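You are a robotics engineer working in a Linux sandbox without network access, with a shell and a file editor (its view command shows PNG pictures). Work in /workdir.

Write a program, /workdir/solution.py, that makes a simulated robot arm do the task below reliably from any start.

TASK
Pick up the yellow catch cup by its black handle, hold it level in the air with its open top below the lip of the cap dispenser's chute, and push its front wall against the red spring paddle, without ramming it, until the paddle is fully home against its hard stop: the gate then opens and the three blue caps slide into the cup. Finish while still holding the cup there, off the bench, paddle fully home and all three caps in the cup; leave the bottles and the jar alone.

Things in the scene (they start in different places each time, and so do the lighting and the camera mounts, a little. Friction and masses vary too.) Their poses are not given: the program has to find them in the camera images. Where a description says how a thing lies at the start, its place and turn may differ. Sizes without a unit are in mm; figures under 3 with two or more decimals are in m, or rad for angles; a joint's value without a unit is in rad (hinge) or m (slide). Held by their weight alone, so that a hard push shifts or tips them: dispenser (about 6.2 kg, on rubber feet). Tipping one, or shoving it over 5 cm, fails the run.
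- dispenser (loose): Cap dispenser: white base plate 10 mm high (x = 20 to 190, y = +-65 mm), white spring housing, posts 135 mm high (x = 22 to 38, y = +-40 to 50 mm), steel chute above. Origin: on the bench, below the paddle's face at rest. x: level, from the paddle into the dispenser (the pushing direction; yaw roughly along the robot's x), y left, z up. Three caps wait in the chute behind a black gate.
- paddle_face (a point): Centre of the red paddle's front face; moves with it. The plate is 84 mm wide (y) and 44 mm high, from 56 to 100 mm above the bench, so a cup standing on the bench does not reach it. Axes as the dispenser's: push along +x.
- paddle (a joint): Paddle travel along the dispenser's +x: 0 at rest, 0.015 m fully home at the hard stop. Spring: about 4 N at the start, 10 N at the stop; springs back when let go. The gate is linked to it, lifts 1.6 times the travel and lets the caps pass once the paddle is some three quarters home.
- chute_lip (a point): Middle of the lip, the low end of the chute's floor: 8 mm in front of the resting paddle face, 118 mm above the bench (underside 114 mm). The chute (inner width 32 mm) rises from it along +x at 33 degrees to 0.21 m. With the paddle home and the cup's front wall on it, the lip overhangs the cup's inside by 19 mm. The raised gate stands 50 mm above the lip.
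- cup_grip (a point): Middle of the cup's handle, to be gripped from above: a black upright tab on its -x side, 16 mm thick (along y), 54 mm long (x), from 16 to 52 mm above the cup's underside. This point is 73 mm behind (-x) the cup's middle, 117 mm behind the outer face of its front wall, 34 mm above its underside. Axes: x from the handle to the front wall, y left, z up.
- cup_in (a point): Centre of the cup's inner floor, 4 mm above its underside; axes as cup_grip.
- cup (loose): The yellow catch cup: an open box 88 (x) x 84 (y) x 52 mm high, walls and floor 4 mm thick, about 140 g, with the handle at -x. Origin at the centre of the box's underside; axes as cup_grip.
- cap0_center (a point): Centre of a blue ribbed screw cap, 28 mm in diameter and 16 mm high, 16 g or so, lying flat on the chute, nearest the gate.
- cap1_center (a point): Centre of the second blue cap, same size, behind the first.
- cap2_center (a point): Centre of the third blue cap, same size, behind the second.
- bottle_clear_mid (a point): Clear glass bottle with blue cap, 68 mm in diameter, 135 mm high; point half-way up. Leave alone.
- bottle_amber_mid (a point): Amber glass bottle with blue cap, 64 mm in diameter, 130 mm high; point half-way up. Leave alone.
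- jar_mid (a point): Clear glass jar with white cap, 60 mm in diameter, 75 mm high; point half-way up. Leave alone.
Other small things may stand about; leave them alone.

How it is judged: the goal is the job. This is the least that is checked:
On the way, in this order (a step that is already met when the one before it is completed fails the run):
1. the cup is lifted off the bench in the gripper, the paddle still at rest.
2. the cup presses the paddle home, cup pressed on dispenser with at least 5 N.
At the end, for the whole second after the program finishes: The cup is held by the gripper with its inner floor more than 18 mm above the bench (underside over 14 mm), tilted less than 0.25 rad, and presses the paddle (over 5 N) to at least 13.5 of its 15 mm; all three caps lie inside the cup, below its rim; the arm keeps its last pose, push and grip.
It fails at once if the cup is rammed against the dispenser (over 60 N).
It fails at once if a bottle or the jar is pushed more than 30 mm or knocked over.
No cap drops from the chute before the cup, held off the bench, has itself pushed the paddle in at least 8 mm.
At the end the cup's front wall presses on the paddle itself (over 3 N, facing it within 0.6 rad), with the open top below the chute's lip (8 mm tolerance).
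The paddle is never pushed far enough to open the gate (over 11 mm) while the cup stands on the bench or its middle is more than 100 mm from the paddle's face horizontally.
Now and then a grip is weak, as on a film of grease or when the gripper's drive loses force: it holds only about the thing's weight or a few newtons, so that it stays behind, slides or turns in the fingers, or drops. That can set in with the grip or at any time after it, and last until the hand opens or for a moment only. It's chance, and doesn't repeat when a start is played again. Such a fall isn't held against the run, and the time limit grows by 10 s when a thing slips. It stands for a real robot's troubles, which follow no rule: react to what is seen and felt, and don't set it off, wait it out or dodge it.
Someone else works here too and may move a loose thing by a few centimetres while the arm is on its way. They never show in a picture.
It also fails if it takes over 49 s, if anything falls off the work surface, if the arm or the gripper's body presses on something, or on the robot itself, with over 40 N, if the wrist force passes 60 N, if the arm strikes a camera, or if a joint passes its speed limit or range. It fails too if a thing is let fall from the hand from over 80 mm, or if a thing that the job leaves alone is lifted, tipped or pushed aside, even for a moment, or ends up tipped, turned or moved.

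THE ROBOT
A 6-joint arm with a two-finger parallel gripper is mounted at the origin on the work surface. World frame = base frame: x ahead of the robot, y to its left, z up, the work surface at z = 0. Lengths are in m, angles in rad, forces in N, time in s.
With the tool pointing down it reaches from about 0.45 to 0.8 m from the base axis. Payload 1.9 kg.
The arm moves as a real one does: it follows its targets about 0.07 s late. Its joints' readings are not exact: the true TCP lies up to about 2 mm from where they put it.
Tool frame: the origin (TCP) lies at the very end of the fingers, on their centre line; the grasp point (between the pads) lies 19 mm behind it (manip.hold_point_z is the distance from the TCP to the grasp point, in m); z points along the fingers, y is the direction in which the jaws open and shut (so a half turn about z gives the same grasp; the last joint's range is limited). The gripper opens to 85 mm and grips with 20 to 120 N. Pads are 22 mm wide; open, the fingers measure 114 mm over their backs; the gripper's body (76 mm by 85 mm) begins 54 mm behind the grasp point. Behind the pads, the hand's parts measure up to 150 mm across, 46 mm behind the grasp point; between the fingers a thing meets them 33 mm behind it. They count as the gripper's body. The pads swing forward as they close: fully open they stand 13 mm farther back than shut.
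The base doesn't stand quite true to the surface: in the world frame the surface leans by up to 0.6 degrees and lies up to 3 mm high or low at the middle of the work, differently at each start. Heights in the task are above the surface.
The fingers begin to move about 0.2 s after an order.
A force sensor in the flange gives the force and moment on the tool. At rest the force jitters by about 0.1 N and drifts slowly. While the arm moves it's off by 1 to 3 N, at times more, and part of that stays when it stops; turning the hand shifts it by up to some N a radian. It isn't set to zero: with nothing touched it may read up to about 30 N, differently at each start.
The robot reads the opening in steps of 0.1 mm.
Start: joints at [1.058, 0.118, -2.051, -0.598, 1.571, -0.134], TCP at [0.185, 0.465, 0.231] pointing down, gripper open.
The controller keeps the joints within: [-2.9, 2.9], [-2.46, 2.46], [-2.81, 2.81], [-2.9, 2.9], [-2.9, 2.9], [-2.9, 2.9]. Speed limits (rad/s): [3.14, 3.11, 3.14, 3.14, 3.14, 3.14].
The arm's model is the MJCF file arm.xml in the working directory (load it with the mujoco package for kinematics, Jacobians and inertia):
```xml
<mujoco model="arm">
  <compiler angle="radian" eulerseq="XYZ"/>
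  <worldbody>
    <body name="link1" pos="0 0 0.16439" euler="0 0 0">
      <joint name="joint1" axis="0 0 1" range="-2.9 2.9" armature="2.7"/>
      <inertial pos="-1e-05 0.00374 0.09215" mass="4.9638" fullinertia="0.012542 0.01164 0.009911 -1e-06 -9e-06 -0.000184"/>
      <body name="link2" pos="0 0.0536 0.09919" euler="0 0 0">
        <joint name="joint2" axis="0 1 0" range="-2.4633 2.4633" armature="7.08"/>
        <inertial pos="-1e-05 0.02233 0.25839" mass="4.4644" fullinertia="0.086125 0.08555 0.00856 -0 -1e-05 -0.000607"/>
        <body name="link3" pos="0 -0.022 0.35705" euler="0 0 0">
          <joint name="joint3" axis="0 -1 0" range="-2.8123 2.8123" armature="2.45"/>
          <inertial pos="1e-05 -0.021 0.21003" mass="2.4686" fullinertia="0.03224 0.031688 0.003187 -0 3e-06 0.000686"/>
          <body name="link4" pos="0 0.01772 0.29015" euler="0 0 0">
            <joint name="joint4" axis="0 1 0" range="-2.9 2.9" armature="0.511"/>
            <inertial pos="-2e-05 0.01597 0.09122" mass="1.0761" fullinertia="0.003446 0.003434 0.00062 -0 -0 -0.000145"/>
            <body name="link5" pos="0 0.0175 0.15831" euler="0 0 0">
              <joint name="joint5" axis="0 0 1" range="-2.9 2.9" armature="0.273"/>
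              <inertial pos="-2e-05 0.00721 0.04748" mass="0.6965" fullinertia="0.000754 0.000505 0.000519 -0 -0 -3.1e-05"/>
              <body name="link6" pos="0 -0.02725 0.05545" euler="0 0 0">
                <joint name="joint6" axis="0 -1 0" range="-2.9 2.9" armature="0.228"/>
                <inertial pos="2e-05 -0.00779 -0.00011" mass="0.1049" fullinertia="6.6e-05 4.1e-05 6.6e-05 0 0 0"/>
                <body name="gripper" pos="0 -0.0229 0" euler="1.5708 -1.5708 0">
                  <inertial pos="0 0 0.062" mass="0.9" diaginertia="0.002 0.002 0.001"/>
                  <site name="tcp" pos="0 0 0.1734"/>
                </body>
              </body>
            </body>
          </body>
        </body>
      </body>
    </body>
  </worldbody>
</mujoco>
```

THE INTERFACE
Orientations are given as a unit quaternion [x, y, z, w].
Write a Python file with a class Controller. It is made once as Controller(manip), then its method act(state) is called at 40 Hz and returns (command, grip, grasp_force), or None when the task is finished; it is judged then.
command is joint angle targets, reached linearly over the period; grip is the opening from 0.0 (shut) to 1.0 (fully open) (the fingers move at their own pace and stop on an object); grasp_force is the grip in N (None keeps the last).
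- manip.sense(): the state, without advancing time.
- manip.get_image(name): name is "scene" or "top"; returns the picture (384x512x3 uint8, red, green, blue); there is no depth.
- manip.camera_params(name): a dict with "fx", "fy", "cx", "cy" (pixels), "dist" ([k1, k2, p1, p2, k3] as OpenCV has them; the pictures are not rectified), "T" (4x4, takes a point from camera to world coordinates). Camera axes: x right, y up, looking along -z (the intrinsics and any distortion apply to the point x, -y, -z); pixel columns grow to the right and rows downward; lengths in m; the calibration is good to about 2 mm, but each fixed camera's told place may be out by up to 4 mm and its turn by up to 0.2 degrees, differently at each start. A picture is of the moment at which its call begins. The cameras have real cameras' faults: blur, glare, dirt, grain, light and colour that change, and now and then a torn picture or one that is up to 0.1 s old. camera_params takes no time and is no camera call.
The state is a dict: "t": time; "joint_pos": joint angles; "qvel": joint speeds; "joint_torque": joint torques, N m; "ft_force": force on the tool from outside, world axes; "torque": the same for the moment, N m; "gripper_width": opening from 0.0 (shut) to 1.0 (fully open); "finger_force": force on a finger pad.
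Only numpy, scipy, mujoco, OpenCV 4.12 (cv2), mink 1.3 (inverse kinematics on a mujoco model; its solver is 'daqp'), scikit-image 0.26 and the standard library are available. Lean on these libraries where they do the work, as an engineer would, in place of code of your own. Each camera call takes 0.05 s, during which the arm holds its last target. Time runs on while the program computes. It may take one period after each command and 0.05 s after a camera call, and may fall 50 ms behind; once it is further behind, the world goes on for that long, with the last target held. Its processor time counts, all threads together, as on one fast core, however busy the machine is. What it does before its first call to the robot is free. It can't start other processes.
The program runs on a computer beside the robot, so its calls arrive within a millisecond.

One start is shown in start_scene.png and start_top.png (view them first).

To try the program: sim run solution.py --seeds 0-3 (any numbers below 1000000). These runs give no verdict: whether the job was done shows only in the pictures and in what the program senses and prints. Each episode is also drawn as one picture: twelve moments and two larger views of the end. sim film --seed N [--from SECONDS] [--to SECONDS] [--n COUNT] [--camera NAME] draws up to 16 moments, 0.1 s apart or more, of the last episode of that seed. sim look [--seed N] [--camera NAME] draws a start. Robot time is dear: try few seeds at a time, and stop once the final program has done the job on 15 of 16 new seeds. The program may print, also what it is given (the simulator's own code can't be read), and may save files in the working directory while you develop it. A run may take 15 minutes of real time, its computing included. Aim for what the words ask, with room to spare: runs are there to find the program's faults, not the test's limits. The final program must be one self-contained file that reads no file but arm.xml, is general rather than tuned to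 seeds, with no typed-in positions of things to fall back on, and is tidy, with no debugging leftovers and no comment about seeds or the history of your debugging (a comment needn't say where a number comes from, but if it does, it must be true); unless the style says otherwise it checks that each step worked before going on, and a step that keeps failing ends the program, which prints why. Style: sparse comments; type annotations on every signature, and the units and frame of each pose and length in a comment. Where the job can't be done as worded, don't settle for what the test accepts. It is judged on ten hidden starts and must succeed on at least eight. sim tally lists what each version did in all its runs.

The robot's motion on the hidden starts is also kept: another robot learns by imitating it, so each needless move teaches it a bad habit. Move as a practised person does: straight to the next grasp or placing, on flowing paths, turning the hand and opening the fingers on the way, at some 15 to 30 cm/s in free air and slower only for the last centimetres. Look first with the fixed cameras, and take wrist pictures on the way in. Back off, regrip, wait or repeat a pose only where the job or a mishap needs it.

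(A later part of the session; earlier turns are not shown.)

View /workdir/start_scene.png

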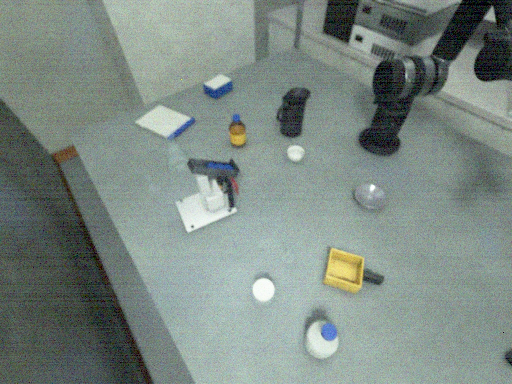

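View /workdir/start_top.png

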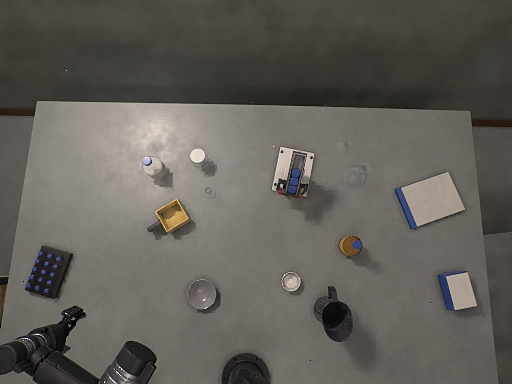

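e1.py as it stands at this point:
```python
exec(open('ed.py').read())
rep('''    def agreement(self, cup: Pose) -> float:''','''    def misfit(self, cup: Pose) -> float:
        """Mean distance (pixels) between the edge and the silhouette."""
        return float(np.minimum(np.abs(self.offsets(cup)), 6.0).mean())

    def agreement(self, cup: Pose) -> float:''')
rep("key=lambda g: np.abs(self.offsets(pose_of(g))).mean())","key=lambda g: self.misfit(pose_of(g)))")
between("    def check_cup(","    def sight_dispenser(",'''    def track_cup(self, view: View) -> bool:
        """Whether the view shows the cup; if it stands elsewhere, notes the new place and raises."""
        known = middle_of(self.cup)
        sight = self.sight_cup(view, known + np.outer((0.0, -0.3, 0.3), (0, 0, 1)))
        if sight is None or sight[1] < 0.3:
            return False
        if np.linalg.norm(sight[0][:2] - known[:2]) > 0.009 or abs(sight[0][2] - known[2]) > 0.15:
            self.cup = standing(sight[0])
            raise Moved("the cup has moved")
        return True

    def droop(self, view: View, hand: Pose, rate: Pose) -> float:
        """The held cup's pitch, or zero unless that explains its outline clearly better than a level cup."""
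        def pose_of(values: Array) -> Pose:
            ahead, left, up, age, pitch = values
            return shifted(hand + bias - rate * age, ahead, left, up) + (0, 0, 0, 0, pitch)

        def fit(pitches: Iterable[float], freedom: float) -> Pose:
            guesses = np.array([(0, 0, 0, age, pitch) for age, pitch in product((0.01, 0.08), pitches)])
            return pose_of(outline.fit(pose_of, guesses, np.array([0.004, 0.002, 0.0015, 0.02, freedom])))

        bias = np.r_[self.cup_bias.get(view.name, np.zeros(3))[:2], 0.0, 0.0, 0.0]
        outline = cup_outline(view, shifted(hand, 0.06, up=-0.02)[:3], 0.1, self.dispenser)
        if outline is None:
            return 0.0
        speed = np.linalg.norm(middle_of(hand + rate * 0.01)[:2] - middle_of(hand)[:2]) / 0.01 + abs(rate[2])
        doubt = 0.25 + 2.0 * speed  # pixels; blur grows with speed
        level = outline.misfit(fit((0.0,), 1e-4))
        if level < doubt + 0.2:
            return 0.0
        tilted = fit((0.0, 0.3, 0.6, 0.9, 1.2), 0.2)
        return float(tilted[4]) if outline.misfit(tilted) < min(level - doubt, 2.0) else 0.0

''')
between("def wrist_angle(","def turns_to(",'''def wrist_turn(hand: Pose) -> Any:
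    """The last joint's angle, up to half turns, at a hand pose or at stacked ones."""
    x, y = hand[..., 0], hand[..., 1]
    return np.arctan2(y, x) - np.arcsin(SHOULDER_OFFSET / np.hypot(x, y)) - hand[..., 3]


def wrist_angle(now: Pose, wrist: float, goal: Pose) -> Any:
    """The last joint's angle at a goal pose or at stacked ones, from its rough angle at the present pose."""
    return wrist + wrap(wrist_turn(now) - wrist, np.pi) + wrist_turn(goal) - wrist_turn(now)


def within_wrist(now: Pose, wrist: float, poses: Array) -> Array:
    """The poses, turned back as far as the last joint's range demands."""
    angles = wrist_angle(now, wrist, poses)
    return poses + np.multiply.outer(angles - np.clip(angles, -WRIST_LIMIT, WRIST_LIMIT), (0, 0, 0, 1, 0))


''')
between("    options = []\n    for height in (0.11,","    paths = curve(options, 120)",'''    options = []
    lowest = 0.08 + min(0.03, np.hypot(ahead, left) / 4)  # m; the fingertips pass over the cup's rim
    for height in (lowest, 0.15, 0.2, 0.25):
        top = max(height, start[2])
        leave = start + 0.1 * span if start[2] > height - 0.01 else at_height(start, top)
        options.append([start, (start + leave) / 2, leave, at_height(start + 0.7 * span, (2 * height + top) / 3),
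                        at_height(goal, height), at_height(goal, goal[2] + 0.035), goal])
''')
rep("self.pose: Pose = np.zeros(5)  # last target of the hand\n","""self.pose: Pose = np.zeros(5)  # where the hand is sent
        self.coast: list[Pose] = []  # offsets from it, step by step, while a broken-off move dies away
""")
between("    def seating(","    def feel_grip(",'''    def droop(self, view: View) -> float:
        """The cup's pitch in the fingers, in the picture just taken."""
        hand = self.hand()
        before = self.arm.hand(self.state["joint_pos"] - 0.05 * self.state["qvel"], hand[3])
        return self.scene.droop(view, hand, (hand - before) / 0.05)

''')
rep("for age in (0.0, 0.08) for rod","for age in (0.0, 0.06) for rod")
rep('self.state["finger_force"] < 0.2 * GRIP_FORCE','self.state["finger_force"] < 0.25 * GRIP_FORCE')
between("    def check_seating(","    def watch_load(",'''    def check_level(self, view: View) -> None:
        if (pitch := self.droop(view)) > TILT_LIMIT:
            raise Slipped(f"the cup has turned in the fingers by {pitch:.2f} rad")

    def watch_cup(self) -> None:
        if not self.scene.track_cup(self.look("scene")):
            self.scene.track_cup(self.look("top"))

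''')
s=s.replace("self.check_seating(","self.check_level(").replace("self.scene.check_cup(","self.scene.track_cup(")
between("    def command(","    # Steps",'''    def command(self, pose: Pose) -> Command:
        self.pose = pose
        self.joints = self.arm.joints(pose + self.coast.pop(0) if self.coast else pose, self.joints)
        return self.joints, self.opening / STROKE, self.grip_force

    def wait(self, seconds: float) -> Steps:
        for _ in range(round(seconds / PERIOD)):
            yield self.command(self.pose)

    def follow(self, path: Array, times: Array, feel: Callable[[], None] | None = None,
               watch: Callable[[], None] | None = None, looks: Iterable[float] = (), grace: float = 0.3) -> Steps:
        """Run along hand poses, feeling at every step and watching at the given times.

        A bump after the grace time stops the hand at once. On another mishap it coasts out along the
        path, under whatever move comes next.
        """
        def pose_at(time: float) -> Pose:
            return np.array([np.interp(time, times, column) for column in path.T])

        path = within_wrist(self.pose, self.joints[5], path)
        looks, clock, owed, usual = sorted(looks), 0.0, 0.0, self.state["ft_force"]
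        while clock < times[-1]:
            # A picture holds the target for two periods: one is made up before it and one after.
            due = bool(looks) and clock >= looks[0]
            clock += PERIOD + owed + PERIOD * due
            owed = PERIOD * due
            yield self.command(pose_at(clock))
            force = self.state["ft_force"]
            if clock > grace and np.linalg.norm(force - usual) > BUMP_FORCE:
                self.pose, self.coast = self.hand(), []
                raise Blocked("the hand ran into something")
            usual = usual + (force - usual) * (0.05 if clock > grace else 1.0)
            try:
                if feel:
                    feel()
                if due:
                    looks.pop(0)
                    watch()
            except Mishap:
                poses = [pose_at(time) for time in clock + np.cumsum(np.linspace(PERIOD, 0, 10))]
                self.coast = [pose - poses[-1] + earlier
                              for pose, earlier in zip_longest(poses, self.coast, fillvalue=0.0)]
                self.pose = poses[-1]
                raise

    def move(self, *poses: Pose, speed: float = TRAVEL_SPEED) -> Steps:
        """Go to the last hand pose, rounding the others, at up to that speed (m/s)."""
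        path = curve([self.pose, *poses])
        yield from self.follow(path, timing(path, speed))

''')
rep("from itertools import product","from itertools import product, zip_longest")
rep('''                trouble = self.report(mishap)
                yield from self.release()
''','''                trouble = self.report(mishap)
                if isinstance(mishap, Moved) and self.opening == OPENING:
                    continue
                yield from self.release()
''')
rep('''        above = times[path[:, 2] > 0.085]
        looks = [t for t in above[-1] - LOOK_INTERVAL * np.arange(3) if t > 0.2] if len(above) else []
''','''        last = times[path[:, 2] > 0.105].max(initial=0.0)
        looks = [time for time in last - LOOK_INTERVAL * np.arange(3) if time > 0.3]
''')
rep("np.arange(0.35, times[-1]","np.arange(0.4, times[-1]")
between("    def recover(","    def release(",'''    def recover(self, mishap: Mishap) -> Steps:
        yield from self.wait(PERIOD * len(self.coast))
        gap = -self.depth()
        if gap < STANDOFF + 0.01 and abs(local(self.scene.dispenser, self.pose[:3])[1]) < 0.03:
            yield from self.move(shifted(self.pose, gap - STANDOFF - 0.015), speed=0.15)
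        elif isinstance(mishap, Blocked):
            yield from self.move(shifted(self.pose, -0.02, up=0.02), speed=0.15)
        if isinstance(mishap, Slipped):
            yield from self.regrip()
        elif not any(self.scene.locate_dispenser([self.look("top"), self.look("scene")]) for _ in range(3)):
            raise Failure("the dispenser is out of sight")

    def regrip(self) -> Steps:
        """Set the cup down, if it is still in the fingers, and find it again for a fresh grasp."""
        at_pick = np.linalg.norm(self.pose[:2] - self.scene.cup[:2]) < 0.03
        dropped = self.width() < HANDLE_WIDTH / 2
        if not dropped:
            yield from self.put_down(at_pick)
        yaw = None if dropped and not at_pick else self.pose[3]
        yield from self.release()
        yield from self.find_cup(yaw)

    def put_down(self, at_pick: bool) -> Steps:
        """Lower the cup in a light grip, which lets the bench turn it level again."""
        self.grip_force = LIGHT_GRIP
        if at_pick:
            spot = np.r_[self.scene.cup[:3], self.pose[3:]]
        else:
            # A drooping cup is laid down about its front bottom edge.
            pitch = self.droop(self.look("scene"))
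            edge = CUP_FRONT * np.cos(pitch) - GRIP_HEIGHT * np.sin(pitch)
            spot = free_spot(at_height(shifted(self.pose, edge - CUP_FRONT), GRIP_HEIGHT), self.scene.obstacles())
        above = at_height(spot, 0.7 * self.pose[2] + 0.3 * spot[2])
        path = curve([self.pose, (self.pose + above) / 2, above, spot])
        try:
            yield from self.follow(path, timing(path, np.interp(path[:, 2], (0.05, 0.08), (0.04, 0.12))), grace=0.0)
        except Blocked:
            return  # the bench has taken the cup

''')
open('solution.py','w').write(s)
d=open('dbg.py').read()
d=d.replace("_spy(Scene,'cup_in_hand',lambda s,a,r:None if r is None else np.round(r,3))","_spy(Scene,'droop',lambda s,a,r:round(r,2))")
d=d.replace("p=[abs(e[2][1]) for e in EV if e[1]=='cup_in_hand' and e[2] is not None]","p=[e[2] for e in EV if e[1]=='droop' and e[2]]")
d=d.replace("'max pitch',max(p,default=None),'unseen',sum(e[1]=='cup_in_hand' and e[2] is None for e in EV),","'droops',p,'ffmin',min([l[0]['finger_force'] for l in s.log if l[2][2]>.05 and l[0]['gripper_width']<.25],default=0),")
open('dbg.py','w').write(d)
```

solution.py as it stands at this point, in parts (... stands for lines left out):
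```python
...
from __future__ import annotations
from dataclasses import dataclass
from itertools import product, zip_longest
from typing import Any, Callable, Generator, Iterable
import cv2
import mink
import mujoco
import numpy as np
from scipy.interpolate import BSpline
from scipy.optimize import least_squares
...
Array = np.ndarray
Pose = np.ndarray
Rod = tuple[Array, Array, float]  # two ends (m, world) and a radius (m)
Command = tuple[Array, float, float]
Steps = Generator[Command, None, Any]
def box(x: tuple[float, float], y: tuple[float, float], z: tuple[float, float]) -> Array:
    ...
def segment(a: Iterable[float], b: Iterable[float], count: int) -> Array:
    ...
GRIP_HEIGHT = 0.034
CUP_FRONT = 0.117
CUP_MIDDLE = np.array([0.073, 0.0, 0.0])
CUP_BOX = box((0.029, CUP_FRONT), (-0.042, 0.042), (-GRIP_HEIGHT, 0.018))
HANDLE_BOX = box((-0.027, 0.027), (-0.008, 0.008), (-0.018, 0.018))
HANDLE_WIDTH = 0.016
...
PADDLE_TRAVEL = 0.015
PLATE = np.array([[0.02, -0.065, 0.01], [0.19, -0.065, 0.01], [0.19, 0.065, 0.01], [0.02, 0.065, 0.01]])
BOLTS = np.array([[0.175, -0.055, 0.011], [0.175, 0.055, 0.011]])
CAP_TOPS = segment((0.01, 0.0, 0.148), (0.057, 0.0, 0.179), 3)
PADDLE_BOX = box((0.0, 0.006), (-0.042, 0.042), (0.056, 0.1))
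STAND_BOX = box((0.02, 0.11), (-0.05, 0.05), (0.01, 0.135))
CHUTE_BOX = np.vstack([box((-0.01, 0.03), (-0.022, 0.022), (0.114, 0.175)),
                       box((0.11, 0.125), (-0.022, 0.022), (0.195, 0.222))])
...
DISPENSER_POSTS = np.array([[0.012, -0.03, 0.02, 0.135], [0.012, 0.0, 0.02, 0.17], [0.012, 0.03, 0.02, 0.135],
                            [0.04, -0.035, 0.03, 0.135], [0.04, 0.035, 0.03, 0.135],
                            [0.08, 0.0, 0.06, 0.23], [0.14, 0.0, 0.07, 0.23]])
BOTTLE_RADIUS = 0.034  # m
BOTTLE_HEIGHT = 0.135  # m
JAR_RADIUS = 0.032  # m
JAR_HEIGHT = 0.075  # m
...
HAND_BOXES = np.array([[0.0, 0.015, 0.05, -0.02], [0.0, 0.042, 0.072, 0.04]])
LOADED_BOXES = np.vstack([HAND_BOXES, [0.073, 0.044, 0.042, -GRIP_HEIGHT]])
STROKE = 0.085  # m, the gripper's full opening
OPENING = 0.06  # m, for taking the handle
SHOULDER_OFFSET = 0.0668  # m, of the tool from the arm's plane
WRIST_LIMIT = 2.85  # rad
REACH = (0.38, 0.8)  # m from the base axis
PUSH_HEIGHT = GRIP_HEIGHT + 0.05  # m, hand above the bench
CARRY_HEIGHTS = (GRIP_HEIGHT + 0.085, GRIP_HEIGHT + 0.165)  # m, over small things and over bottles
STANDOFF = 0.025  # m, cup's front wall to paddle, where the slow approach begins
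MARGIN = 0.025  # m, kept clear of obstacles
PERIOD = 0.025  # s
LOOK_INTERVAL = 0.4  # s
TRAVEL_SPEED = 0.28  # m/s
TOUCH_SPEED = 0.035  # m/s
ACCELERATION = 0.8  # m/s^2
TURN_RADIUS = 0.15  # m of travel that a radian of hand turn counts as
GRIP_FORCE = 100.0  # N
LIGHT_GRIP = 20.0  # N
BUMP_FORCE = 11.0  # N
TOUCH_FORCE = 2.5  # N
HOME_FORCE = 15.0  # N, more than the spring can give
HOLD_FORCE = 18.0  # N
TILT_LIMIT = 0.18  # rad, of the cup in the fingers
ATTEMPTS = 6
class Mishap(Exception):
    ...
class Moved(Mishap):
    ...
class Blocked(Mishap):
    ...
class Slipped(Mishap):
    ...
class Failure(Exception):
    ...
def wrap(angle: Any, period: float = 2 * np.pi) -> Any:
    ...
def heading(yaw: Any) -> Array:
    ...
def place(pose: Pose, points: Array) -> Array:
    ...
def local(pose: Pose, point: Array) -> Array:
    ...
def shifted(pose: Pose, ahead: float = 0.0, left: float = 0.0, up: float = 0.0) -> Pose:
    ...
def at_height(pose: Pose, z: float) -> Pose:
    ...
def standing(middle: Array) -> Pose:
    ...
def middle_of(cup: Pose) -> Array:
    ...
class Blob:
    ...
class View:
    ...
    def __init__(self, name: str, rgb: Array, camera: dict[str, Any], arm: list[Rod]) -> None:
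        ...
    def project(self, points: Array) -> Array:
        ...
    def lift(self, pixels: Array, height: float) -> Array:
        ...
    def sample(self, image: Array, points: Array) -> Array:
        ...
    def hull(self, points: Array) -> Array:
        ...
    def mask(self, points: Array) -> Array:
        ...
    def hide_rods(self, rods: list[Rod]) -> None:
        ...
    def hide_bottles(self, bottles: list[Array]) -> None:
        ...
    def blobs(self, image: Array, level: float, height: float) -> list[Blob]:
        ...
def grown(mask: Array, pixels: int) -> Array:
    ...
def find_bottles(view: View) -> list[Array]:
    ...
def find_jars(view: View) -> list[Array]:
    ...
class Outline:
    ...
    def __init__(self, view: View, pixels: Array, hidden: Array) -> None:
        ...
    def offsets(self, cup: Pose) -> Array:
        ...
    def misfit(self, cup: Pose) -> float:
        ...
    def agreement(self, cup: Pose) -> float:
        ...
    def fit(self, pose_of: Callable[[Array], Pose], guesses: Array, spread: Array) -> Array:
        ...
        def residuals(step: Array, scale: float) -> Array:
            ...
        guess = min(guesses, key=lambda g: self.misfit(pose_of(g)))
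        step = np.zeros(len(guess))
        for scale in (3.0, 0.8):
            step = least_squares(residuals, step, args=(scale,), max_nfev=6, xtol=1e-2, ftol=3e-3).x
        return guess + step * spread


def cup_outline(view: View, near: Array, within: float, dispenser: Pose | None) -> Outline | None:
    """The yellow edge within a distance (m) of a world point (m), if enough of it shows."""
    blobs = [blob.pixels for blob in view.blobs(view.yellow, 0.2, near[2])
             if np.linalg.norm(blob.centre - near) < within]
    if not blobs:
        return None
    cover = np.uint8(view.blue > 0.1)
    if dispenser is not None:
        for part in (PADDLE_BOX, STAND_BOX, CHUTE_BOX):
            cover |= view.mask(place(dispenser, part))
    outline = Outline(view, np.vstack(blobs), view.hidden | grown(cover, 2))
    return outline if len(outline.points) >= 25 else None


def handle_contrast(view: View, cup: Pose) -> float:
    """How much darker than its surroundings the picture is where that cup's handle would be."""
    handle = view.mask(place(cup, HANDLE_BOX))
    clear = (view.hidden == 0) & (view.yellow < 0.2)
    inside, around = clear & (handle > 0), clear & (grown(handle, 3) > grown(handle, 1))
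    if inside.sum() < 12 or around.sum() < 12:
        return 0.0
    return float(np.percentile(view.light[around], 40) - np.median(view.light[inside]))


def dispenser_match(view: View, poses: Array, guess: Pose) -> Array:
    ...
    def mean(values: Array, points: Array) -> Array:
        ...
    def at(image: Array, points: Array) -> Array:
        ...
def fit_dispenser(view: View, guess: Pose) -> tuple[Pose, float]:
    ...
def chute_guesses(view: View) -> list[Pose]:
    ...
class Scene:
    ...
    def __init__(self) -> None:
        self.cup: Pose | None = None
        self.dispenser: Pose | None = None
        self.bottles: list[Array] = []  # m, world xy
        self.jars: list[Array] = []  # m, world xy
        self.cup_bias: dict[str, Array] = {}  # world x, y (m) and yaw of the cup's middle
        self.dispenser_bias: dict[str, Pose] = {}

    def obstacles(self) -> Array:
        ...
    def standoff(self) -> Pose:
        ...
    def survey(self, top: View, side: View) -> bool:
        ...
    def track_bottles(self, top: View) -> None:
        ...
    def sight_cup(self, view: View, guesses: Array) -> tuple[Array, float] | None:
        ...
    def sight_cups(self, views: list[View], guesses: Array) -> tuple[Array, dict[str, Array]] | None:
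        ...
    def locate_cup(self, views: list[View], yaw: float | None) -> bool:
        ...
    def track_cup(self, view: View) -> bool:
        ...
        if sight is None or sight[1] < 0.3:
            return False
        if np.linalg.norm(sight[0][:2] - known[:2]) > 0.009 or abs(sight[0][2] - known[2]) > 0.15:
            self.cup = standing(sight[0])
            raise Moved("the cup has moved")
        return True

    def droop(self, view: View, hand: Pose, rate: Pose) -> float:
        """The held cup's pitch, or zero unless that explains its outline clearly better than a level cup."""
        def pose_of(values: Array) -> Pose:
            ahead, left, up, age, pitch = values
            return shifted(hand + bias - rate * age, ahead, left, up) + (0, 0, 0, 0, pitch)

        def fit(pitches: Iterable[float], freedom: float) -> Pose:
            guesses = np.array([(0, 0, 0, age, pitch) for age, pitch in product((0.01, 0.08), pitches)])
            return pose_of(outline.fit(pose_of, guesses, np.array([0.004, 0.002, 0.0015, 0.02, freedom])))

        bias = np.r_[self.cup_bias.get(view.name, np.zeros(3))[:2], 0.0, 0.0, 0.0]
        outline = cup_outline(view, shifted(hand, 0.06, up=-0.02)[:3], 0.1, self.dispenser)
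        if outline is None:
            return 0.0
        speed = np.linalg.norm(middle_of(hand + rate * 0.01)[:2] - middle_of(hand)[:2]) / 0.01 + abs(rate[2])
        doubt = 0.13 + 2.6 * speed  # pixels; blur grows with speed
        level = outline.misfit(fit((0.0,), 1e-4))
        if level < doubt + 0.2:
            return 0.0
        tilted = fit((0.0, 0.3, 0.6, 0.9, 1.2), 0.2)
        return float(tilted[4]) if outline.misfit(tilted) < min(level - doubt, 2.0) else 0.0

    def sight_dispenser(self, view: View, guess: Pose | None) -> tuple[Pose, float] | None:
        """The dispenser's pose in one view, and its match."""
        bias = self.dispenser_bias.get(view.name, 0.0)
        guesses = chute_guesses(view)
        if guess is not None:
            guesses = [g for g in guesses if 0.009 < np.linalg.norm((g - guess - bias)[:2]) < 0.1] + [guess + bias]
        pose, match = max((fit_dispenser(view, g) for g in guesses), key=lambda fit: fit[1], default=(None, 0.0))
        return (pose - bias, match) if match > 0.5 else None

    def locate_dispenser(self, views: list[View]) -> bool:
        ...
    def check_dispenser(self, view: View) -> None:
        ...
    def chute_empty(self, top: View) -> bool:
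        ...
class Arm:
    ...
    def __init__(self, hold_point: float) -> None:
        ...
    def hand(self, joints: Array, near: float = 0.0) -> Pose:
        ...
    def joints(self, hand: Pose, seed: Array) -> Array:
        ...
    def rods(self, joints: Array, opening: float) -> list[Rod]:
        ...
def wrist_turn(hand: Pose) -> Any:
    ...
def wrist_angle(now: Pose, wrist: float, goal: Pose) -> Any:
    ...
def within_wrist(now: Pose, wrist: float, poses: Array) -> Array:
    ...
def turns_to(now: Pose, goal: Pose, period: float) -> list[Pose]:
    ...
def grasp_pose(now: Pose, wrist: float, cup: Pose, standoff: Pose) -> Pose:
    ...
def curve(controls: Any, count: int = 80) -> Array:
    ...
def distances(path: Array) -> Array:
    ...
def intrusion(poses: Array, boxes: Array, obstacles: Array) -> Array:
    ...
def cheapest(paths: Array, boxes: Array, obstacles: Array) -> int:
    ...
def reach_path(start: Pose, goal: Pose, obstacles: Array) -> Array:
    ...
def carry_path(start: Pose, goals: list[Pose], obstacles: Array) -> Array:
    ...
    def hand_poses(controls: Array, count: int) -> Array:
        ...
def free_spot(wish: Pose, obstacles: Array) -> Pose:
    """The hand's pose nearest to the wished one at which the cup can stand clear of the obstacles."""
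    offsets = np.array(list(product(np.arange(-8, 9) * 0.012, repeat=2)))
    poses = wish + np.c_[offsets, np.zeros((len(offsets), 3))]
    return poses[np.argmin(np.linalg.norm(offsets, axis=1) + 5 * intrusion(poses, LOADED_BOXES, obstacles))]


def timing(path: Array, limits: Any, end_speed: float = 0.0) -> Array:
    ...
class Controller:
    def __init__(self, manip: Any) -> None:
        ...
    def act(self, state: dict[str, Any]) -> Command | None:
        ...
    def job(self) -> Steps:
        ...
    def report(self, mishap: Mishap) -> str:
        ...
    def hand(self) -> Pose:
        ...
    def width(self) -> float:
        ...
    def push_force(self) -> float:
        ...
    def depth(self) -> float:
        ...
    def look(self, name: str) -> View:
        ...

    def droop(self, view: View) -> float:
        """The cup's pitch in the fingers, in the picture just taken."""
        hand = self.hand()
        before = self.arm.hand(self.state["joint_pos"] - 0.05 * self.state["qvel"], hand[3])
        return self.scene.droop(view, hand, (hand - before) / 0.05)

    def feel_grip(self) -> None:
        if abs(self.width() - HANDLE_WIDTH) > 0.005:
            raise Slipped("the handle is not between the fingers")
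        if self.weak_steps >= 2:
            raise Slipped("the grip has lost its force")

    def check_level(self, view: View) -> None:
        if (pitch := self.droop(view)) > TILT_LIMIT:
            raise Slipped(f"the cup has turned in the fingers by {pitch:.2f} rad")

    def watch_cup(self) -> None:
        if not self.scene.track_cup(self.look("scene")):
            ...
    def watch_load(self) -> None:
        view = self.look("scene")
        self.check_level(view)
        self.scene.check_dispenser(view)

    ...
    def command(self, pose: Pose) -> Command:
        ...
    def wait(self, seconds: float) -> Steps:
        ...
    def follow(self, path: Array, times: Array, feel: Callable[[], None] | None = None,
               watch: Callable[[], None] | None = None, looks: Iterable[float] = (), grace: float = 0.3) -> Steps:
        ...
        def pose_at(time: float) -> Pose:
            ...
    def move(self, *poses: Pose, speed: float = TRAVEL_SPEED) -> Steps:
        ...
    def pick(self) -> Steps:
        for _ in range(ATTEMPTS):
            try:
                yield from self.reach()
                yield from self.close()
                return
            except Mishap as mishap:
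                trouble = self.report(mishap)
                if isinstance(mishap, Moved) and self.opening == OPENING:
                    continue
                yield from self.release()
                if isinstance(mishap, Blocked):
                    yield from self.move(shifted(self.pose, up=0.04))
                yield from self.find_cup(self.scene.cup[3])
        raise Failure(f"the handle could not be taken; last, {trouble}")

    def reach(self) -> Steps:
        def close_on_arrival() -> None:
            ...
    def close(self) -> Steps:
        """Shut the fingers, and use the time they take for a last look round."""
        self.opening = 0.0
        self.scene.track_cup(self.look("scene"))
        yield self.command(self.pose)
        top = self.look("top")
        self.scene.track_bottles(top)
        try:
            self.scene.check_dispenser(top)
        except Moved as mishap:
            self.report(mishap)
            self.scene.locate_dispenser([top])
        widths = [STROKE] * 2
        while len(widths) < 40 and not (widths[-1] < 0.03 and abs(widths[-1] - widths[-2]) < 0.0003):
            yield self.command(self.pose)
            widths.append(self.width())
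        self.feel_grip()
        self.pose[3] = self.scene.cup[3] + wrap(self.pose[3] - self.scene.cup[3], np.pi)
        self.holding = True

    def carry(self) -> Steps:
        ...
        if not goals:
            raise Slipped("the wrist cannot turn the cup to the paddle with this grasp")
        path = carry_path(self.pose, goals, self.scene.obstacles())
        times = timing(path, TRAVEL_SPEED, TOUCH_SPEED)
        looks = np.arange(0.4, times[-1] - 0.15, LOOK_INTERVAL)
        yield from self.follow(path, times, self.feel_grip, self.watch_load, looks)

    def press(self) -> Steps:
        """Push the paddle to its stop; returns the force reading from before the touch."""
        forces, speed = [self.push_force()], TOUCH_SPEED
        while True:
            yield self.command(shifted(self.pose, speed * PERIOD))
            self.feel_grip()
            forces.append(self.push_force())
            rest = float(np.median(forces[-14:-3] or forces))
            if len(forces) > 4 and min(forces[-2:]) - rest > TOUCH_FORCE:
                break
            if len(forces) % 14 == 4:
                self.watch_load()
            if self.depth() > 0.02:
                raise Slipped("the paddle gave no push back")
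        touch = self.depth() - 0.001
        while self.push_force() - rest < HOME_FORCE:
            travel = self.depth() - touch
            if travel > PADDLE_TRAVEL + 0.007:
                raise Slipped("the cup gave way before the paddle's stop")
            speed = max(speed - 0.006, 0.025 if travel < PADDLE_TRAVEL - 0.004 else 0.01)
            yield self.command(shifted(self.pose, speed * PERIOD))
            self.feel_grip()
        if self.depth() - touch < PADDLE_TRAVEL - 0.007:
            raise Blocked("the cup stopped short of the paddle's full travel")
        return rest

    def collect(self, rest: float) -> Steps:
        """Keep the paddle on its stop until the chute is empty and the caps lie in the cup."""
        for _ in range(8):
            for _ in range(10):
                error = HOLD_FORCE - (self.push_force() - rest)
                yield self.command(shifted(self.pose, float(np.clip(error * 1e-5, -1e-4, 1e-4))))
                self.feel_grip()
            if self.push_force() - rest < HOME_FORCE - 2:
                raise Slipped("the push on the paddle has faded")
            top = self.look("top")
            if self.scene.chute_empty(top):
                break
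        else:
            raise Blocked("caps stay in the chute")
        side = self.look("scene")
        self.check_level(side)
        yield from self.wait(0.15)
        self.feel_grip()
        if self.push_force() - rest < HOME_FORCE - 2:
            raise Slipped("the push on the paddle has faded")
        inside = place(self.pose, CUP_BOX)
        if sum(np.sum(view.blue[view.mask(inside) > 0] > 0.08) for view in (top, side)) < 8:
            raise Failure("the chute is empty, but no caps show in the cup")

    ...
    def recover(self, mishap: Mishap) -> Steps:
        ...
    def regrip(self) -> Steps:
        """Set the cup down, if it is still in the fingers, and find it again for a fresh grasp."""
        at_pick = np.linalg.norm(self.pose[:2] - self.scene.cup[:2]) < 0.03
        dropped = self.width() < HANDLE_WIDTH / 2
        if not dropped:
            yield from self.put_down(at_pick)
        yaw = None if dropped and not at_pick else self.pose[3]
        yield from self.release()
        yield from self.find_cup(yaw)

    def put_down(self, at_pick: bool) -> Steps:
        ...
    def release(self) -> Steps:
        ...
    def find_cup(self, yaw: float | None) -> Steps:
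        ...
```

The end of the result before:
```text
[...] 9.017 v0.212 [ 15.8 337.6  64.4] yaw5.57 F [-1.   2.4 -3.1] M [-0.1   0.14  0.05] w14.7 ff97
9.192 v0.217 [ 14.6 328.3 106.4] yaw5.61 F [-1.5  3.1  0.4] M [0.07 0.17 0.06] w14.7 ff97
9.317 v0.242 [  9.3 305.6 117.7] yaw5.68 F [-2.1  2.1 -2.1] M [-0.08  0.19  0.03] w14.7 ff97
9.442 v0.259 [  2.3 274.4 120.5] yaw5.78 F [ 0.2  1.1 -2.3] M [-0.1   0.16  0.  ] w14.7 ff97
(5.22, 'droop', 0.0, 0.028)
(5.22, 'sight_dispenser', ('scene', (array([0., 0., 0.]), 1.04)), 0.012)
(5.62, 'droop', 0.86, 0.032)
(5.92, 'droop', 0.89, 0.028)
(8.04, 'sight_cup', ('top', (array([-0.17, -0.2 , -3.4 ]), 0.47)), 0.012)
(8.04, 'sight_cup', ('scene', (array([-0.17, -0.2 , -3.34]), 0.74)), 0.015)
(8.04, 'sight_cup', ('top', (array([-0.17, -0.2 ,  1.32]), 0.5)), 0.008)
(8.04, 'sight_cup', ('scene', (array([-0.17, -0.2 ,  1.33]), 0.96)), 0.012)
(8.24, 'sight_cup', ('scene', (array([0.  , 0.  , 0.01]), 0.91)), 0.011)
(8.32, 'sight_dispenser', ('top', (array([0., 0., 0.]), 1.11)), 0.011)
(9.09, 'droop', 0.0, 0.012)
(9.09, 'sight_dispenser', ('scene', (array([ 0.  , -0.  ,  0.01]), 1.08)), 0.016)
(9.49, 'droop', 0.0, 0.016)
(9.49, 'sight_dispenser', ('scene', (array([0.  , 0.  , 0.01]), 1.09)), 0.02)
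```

```bash
cd /workdir; cat > e3.py <<'E'
exec(open('ed.py').read())
between("def cup_outline(","def handle_contrast(",'''def cover(view: View, dispenser: Pose | None) -> Array:
    """Pixels where the arm, a bottle, a cap or the dispenser may hide the cup."""
    parts = np.uint8(view.blue > 0.1)
    if dispenser is not None:
        for part in (PADDLE_BOX, STAND_BOX, CHUTE_BOX):
            parts |= view.mask(place(dispenser, part))
    return view.hidden | grown(parts, 2)


def cup_outline(view: View, near: Array, within: float, dispenser: Pose | None) -> Outline | None:
    """The yellow edge within a distance (m) of a world point (m), if enough of it shows."""
    blobs = [blob.pixels for blob in view.blobs(view.yellow, 0.2, near[2])
             if np.linalg.norm(blob.centre - near) < within]
    outline = Outline(view, np.vstack(blobs), cover(view, dispenser)) if blobs else None
    return outline if outline and len(outline.points) >= 25 else None


''')
rep('''    def droop(self, view: View, hand: Pose, rate: Pose)''','''    def cup_missing(self, view: View, cup: Pose) -> bool:
        """Whether a cup at that pose would show well, yet there is little yellow."""
        shown = view.mask(place(cup, CUP_BOX)) > cover(view, self.dispenser)
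        return bool(shown.sum() > 200 and np.mean(view.yellow[shown] > 0.15) < 0.35)

    def droop(self, view: View, hand: Pose, rate: Pose)''')
rep('''            raise Slipped(f"the cup has turned in the fingers by {pitch:.2f} rad")
''','''            raise Slipped(f"the cup has turned in the fingers by {pitch:.2f} rad")
        if self.scene.cup_missing(view, self.hand()):
            raise Slipped("the cup is not where the hand should hold it")
''')
s=s.replace("check_level(","check_seating(")
rep("        guesses = chute_guesses(view)\n","        guesses = chute_guesses(view) if self.chute_full else []\n")
rep("        self.jars: list[Array] = []  # m, world xy\n","        self.jars: list[Array] = []  # m, world xy\n        self.chute_full = True\n")
between("    def press(","    def collect(",'''    def press(self) -> Steps:
        """Push the paddle to its stop; returns the force reading from before the touch."""
        while True:
            rest = yield from self.touch()
            start, speed, push = self.depth() - 0.001, TOUCH_SPEED, TOUCH_FORCE
            while TOUCH_FORCE / 2 < push < HOME_FORCE:
                travel = self.depth() - start
                if travel > PADDLE_TRAVEL + 0.007:
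                    raise Slipped("the cup gave way before the paddle's stop")
                if travel > PADDLE_TRAVEL / 2:
                    self.scene.chute_full = False
                speed = max(speed - 0.006, 0.025 if travel < PADDLE_TRAVEL - 0.004 else 0.01)
                yield self.command(shifted(self.pose, speed * PERIOD))
                self.feel_grip()
                push = self.push_force() - rest
            travel = self.depth() - start
            if push >= HOME_FORCE:
                if travel < PADDLE_TRAVEL - 0.007:
                    raise Blocked("the cup stopped short of the paddle's full travel")
                return rest
            # A push that ends at once was sensor noise; one that ends later is a slip.
            if travel > 0.004:
                raise Slipped("the push on the paddle was lost")

    def touch(self) -> Steps:
        """Creep forward until the paddle pushes back; returns the force reading from before."""
        forces = [self.push_force()]
        while self.depth() < 0.02:
            yield self.command(shifted(self.pose, TOUCH_SPEED * PERIOD))
            self.feel_grip()
            forces.append(self.push_force())
            rest = float(np.median(forces[-14:-3] or forces))
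            if len(forces) > 4 and min(forces[-2:]) - rest > TOUCH_FORCE:
                return rest
            if len(forces) % 14 == 4:
                self.watch_load()
        raise Slipped("the paddle gave no push back")

''')
rep('''    return poses[np.argmin(np.linalg.norm(offsets, axis=1) + 5 * intrusion(poses, LOADED_BOXES, obstacles))]''',
'''    cramped = np.maximum(REACH[0] + 0.04 - np.hypot(poses[:, 0], poses[:, 1]), 0)
    return poses[np.argmin(np.linalg.norm(offsets, axis=1) + 2 * cramped
                           + 5 * intrusion(poses, LOADED_BOXES, obstacles))]''')
rep('''                yield from self.release()
                if isinstance(mishap, Blocked):
                    yield from self.move(shifted(self.pose, up=0.04))
                yield from self.find_cup(self.scene.cup[3])''','''                missed = isinstance(mishap, Slipped) and not self.handle_between_pads()
                yield from self.release()
                if isinstance(mishap, Blocked):
                    yield from self.move(shifted(self.pose, up=0.04))
                yield from self.find_cup(None if missed else self.scene.cup[3])''')
rep('''    def feel_grip(self) -> None:
        if abs(self.width() - HANDLE_WIDTH) > 0.005:''','''    def handle_between_pads(self) -> bool:
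        return abs(self.width() - HANDLE_WIDTH) < 0.005

    def feel_grip(self) -> None:
        if not self.handle_between_pads():''')
rep('''        dropped = self.width() < HANDLE_WIDTH / 2
        if not dropped:
            yield from self.put_down(at_pick)
        yaw = None if dropped and not at_pick else self.pose[3]
''','''        if self.handle_between_pads():
            yield from self.put_down(at_pick)
        yaw = self.pose[3] if at_pick or self.handle_between_pads() else None
''')
between("            if self.push_force() - rest < HOME_FORCE - 2:","            top = self.look","            self.feel_push(rest)\n")
rep('''        self.feel_grip()
        if self.push_force() - rest < HOME_FORCE - 2:
            raise Slipped("the push on the paddle has faded")
''','''        self.feel_grip()
        self.feel_push(rest)
''')
rep('''    def check_seating(''','''    def feel_push(self, rest: float) -> None:
        if self.push_force() - rest < HOME_FORCE - 2:
            raise Slipped("the push on the paddle has faded")

    def check_seating(''')
open('solution.py','w').write(s)
E
python e3.py; . mk.sh
cat > inj2.py <<'E'

_D=Controller
class Controller(_D):
    done=False
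    def act(s,st):
        if MODE=='disp' and s.holding and s.pose[2]>.11 and not s.done: pass
        return super().act(st)
    def carry(s):
        if MODE=='disp' and not s.done:
            s.done=True; true=s.scene.dispenser; s.scene.dispenser=shifted(true,.015,.028)+(0,0,0,.08,0)
            f=s.scene.check_dispenser; s.scene.check_dispenser=lambda v: f(v) if s.depth()>-.04 and abs(local(true,s.pose[:3])[1])<.045 else None
        return (yield from super().carry())
    def reach(s):
        if MODE=='late' and not s.done:
            s.done=True; s.scene.cup=shifted(s.scene.cup,-.012,.016); w=s.watch_cup; s.watch_cup=lambda:None
            try: yield from super().reach()
            finally: s.watch_cup=w
        else: yield from super().reach()
if MODE=='skew': WRIST_LIMIT=2.68
E
m2(){ (cat solution.py dbg.py; echo "MODE='$1'"; cat inj2.py) > inj_$1.py; sim run inj_$1.py --seeds $2 2>&1 | cut -c1-200; }
mk e "'press',0.0155,99,0.0158,True" 13; mk f "'carry',0.05,99,0.0159,True" 3; m2 disp 5; m2 late 4; m2 skew 7
```

```text
seed 13: ran (9.03 s, 0.08 s of it while the program computed)
  peaks (forces smoothed over 0.04 s; joint_speed as a share of its limit): {'wrist_N': 15.99, 'joint_speed': 0.31}; upsets: ['cup was moved 32 mm at 1.6 s']
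  printed:
    tag 0.58_0.25_0.64 cup [ 0.582  0.253 -0.114] disp [ 0.638 -0.125  0.142] bottles 2 jars 4
    At 1.8 s: the cup has moved
    inject 7.1083
    Done at 7.7 s: paddle home, chute empty, caps in the cup
    [('stop', 7.23, 'depth 16.5'), ('F 14.1', 'r 0.558')] droops [] ffmin 97.0 qmax [2.33 1.23 0.56]
seed 13 drawn, picture: /workdir/pics/film_37_13.png
1 run
seed 3: ran (12.52 s, 0.1 s of it while the program computed)
  peaks (forces smoothed over 0.04 s; joint_speed as a share of its limit): {'wrist_N': 17.3, 'joint_speed': 0.56}; upsets: ['cup was moved 25 mm at 1.4 s']
  printed:
    tag 0.60_0.09_0.65 cup [0.597 0.088 1.843] disp [ 0.647 -0.148  0.321] bottles 2 jars 1
    At 1.6 s: the cup has moved
    inject 3.575
    At 4.3 s: the cup has turned in the fingers by 1.08 rad
    Done at 11.2 s: paddle home, chute empty, caps in the cup
    [('stop', 10.72, 'depth 14.2'), ('F 17.1', 'r 0.581')] droops [1.08, 1.18] ffmin 97.0 qmax [2.27 1.44 1.77]
seed 3 drawn, picture: /workdir/pics/film_38_3.png
1 run
seed 5: stopped at 8.27 s: the program stopped with an error, or used up its computing time (8.27 s, 0.12 s of it while the program computed)
  peaks (forces smoothed over 0.04 s; joint_speed as a share of its limit): {'wrist_N': 18.04, 'joint_speed': 0.71}
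  printed:
    Traceback (most recent call last):
      File "/workdir/inj_disp.py", line 1134, in act
        return super().act(st)
               ~~~~~~~~~~~^^^^
      File "/workdir/inj_disp.py", line 1125, in act
        pickle.dump((s.log,s.ims,{n:s.manip.camera_params(n) for n in('top','scene')},vars(s.scene),EV),open(f'logs/{s.tag}.pkl','wb'))
        ~~~~~~~~~~~^^^^^^^^^^^^^^^^^^^^^^^^^^^^^^^^^^^^^^^^^^^^^^^^^^^^^^^^^^^^^^^^^^^^^^^^^^^^^^^^^^^^^^^^^^^^^^^^^^^^^^^^^^^^^^^^^^^^
    AttributeError: Can't get local object 'Controller.carry.<locals>.<lambda>'
    tag 0.50_0.09_0.64 cup [0.499 0.093 1.149] disp [ 0.644  0.004 -0.3  ] bottles 2 jars 2
    At 4.8 s: the dispenser has moved
    Done at 8.3 s: paddle home, chute empty, caps in the cup
    [('stop', 7.78, 'depth 18.0'), ('F 18.3', 'r 0.553')] droops [] ffmin 97.32189416885376 qmax [2.37 1.41 1.1 ]
seed 5 drawn, picture: /workdir/pics/film_39_5.png
1 run
seed 4: ran (9.57 s, 0.12 s of it while the program computed)
  peaks (forces smoothed over 0.04 s; joint_speed as a share of its limit): {'wrist_N': 19.19, 'joint_speed': 0.6}
  printed:
    tag 0.56_0.08_0.64 cup [0.557 0.081 1.761] disp [ 0.643 -0.174 -0.639] bottles 2 jars 2
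    At 2.9 s: the cup has moved
    Done at 8.3 s: paddle home, chute empty, caps in the cup
    [('stop', 7.78, 'depth 17.1'), ('F 18.3', 'r 0.577')] droops [] ffmin 97.11671948432922 qmax [2.3  1.25 1.74]
seed 4 drawn, picture: /workdir/pics/film_40_4.png
1 run
seed 7: ran (9.3 s, 0.07 s of it while the program computed)
  peaks (forces smoothed over 0.04 s; joint_speed as a share of its limit): {'wrist_N': 19.96, 'joint_speed': 0.72}
  printed:
    tag 0.51_0.11_0.64 cup [0.512 0.114 3.021] disp [ 0.641 -0.003  0.004] bottles 2 jars 1
    Done at 8.0 s: paddle home, chute empty, caps in the cup
    [('stop', 7.5, 'depth 18.9'), ('F 16.4', 'r 0.545')] droops [] ffmin 15.780705213546753 qmax [2.34 1.36 2.68]
seed 7 drawn, picture: /workdir/pics/film_41_7.png
1 run
```

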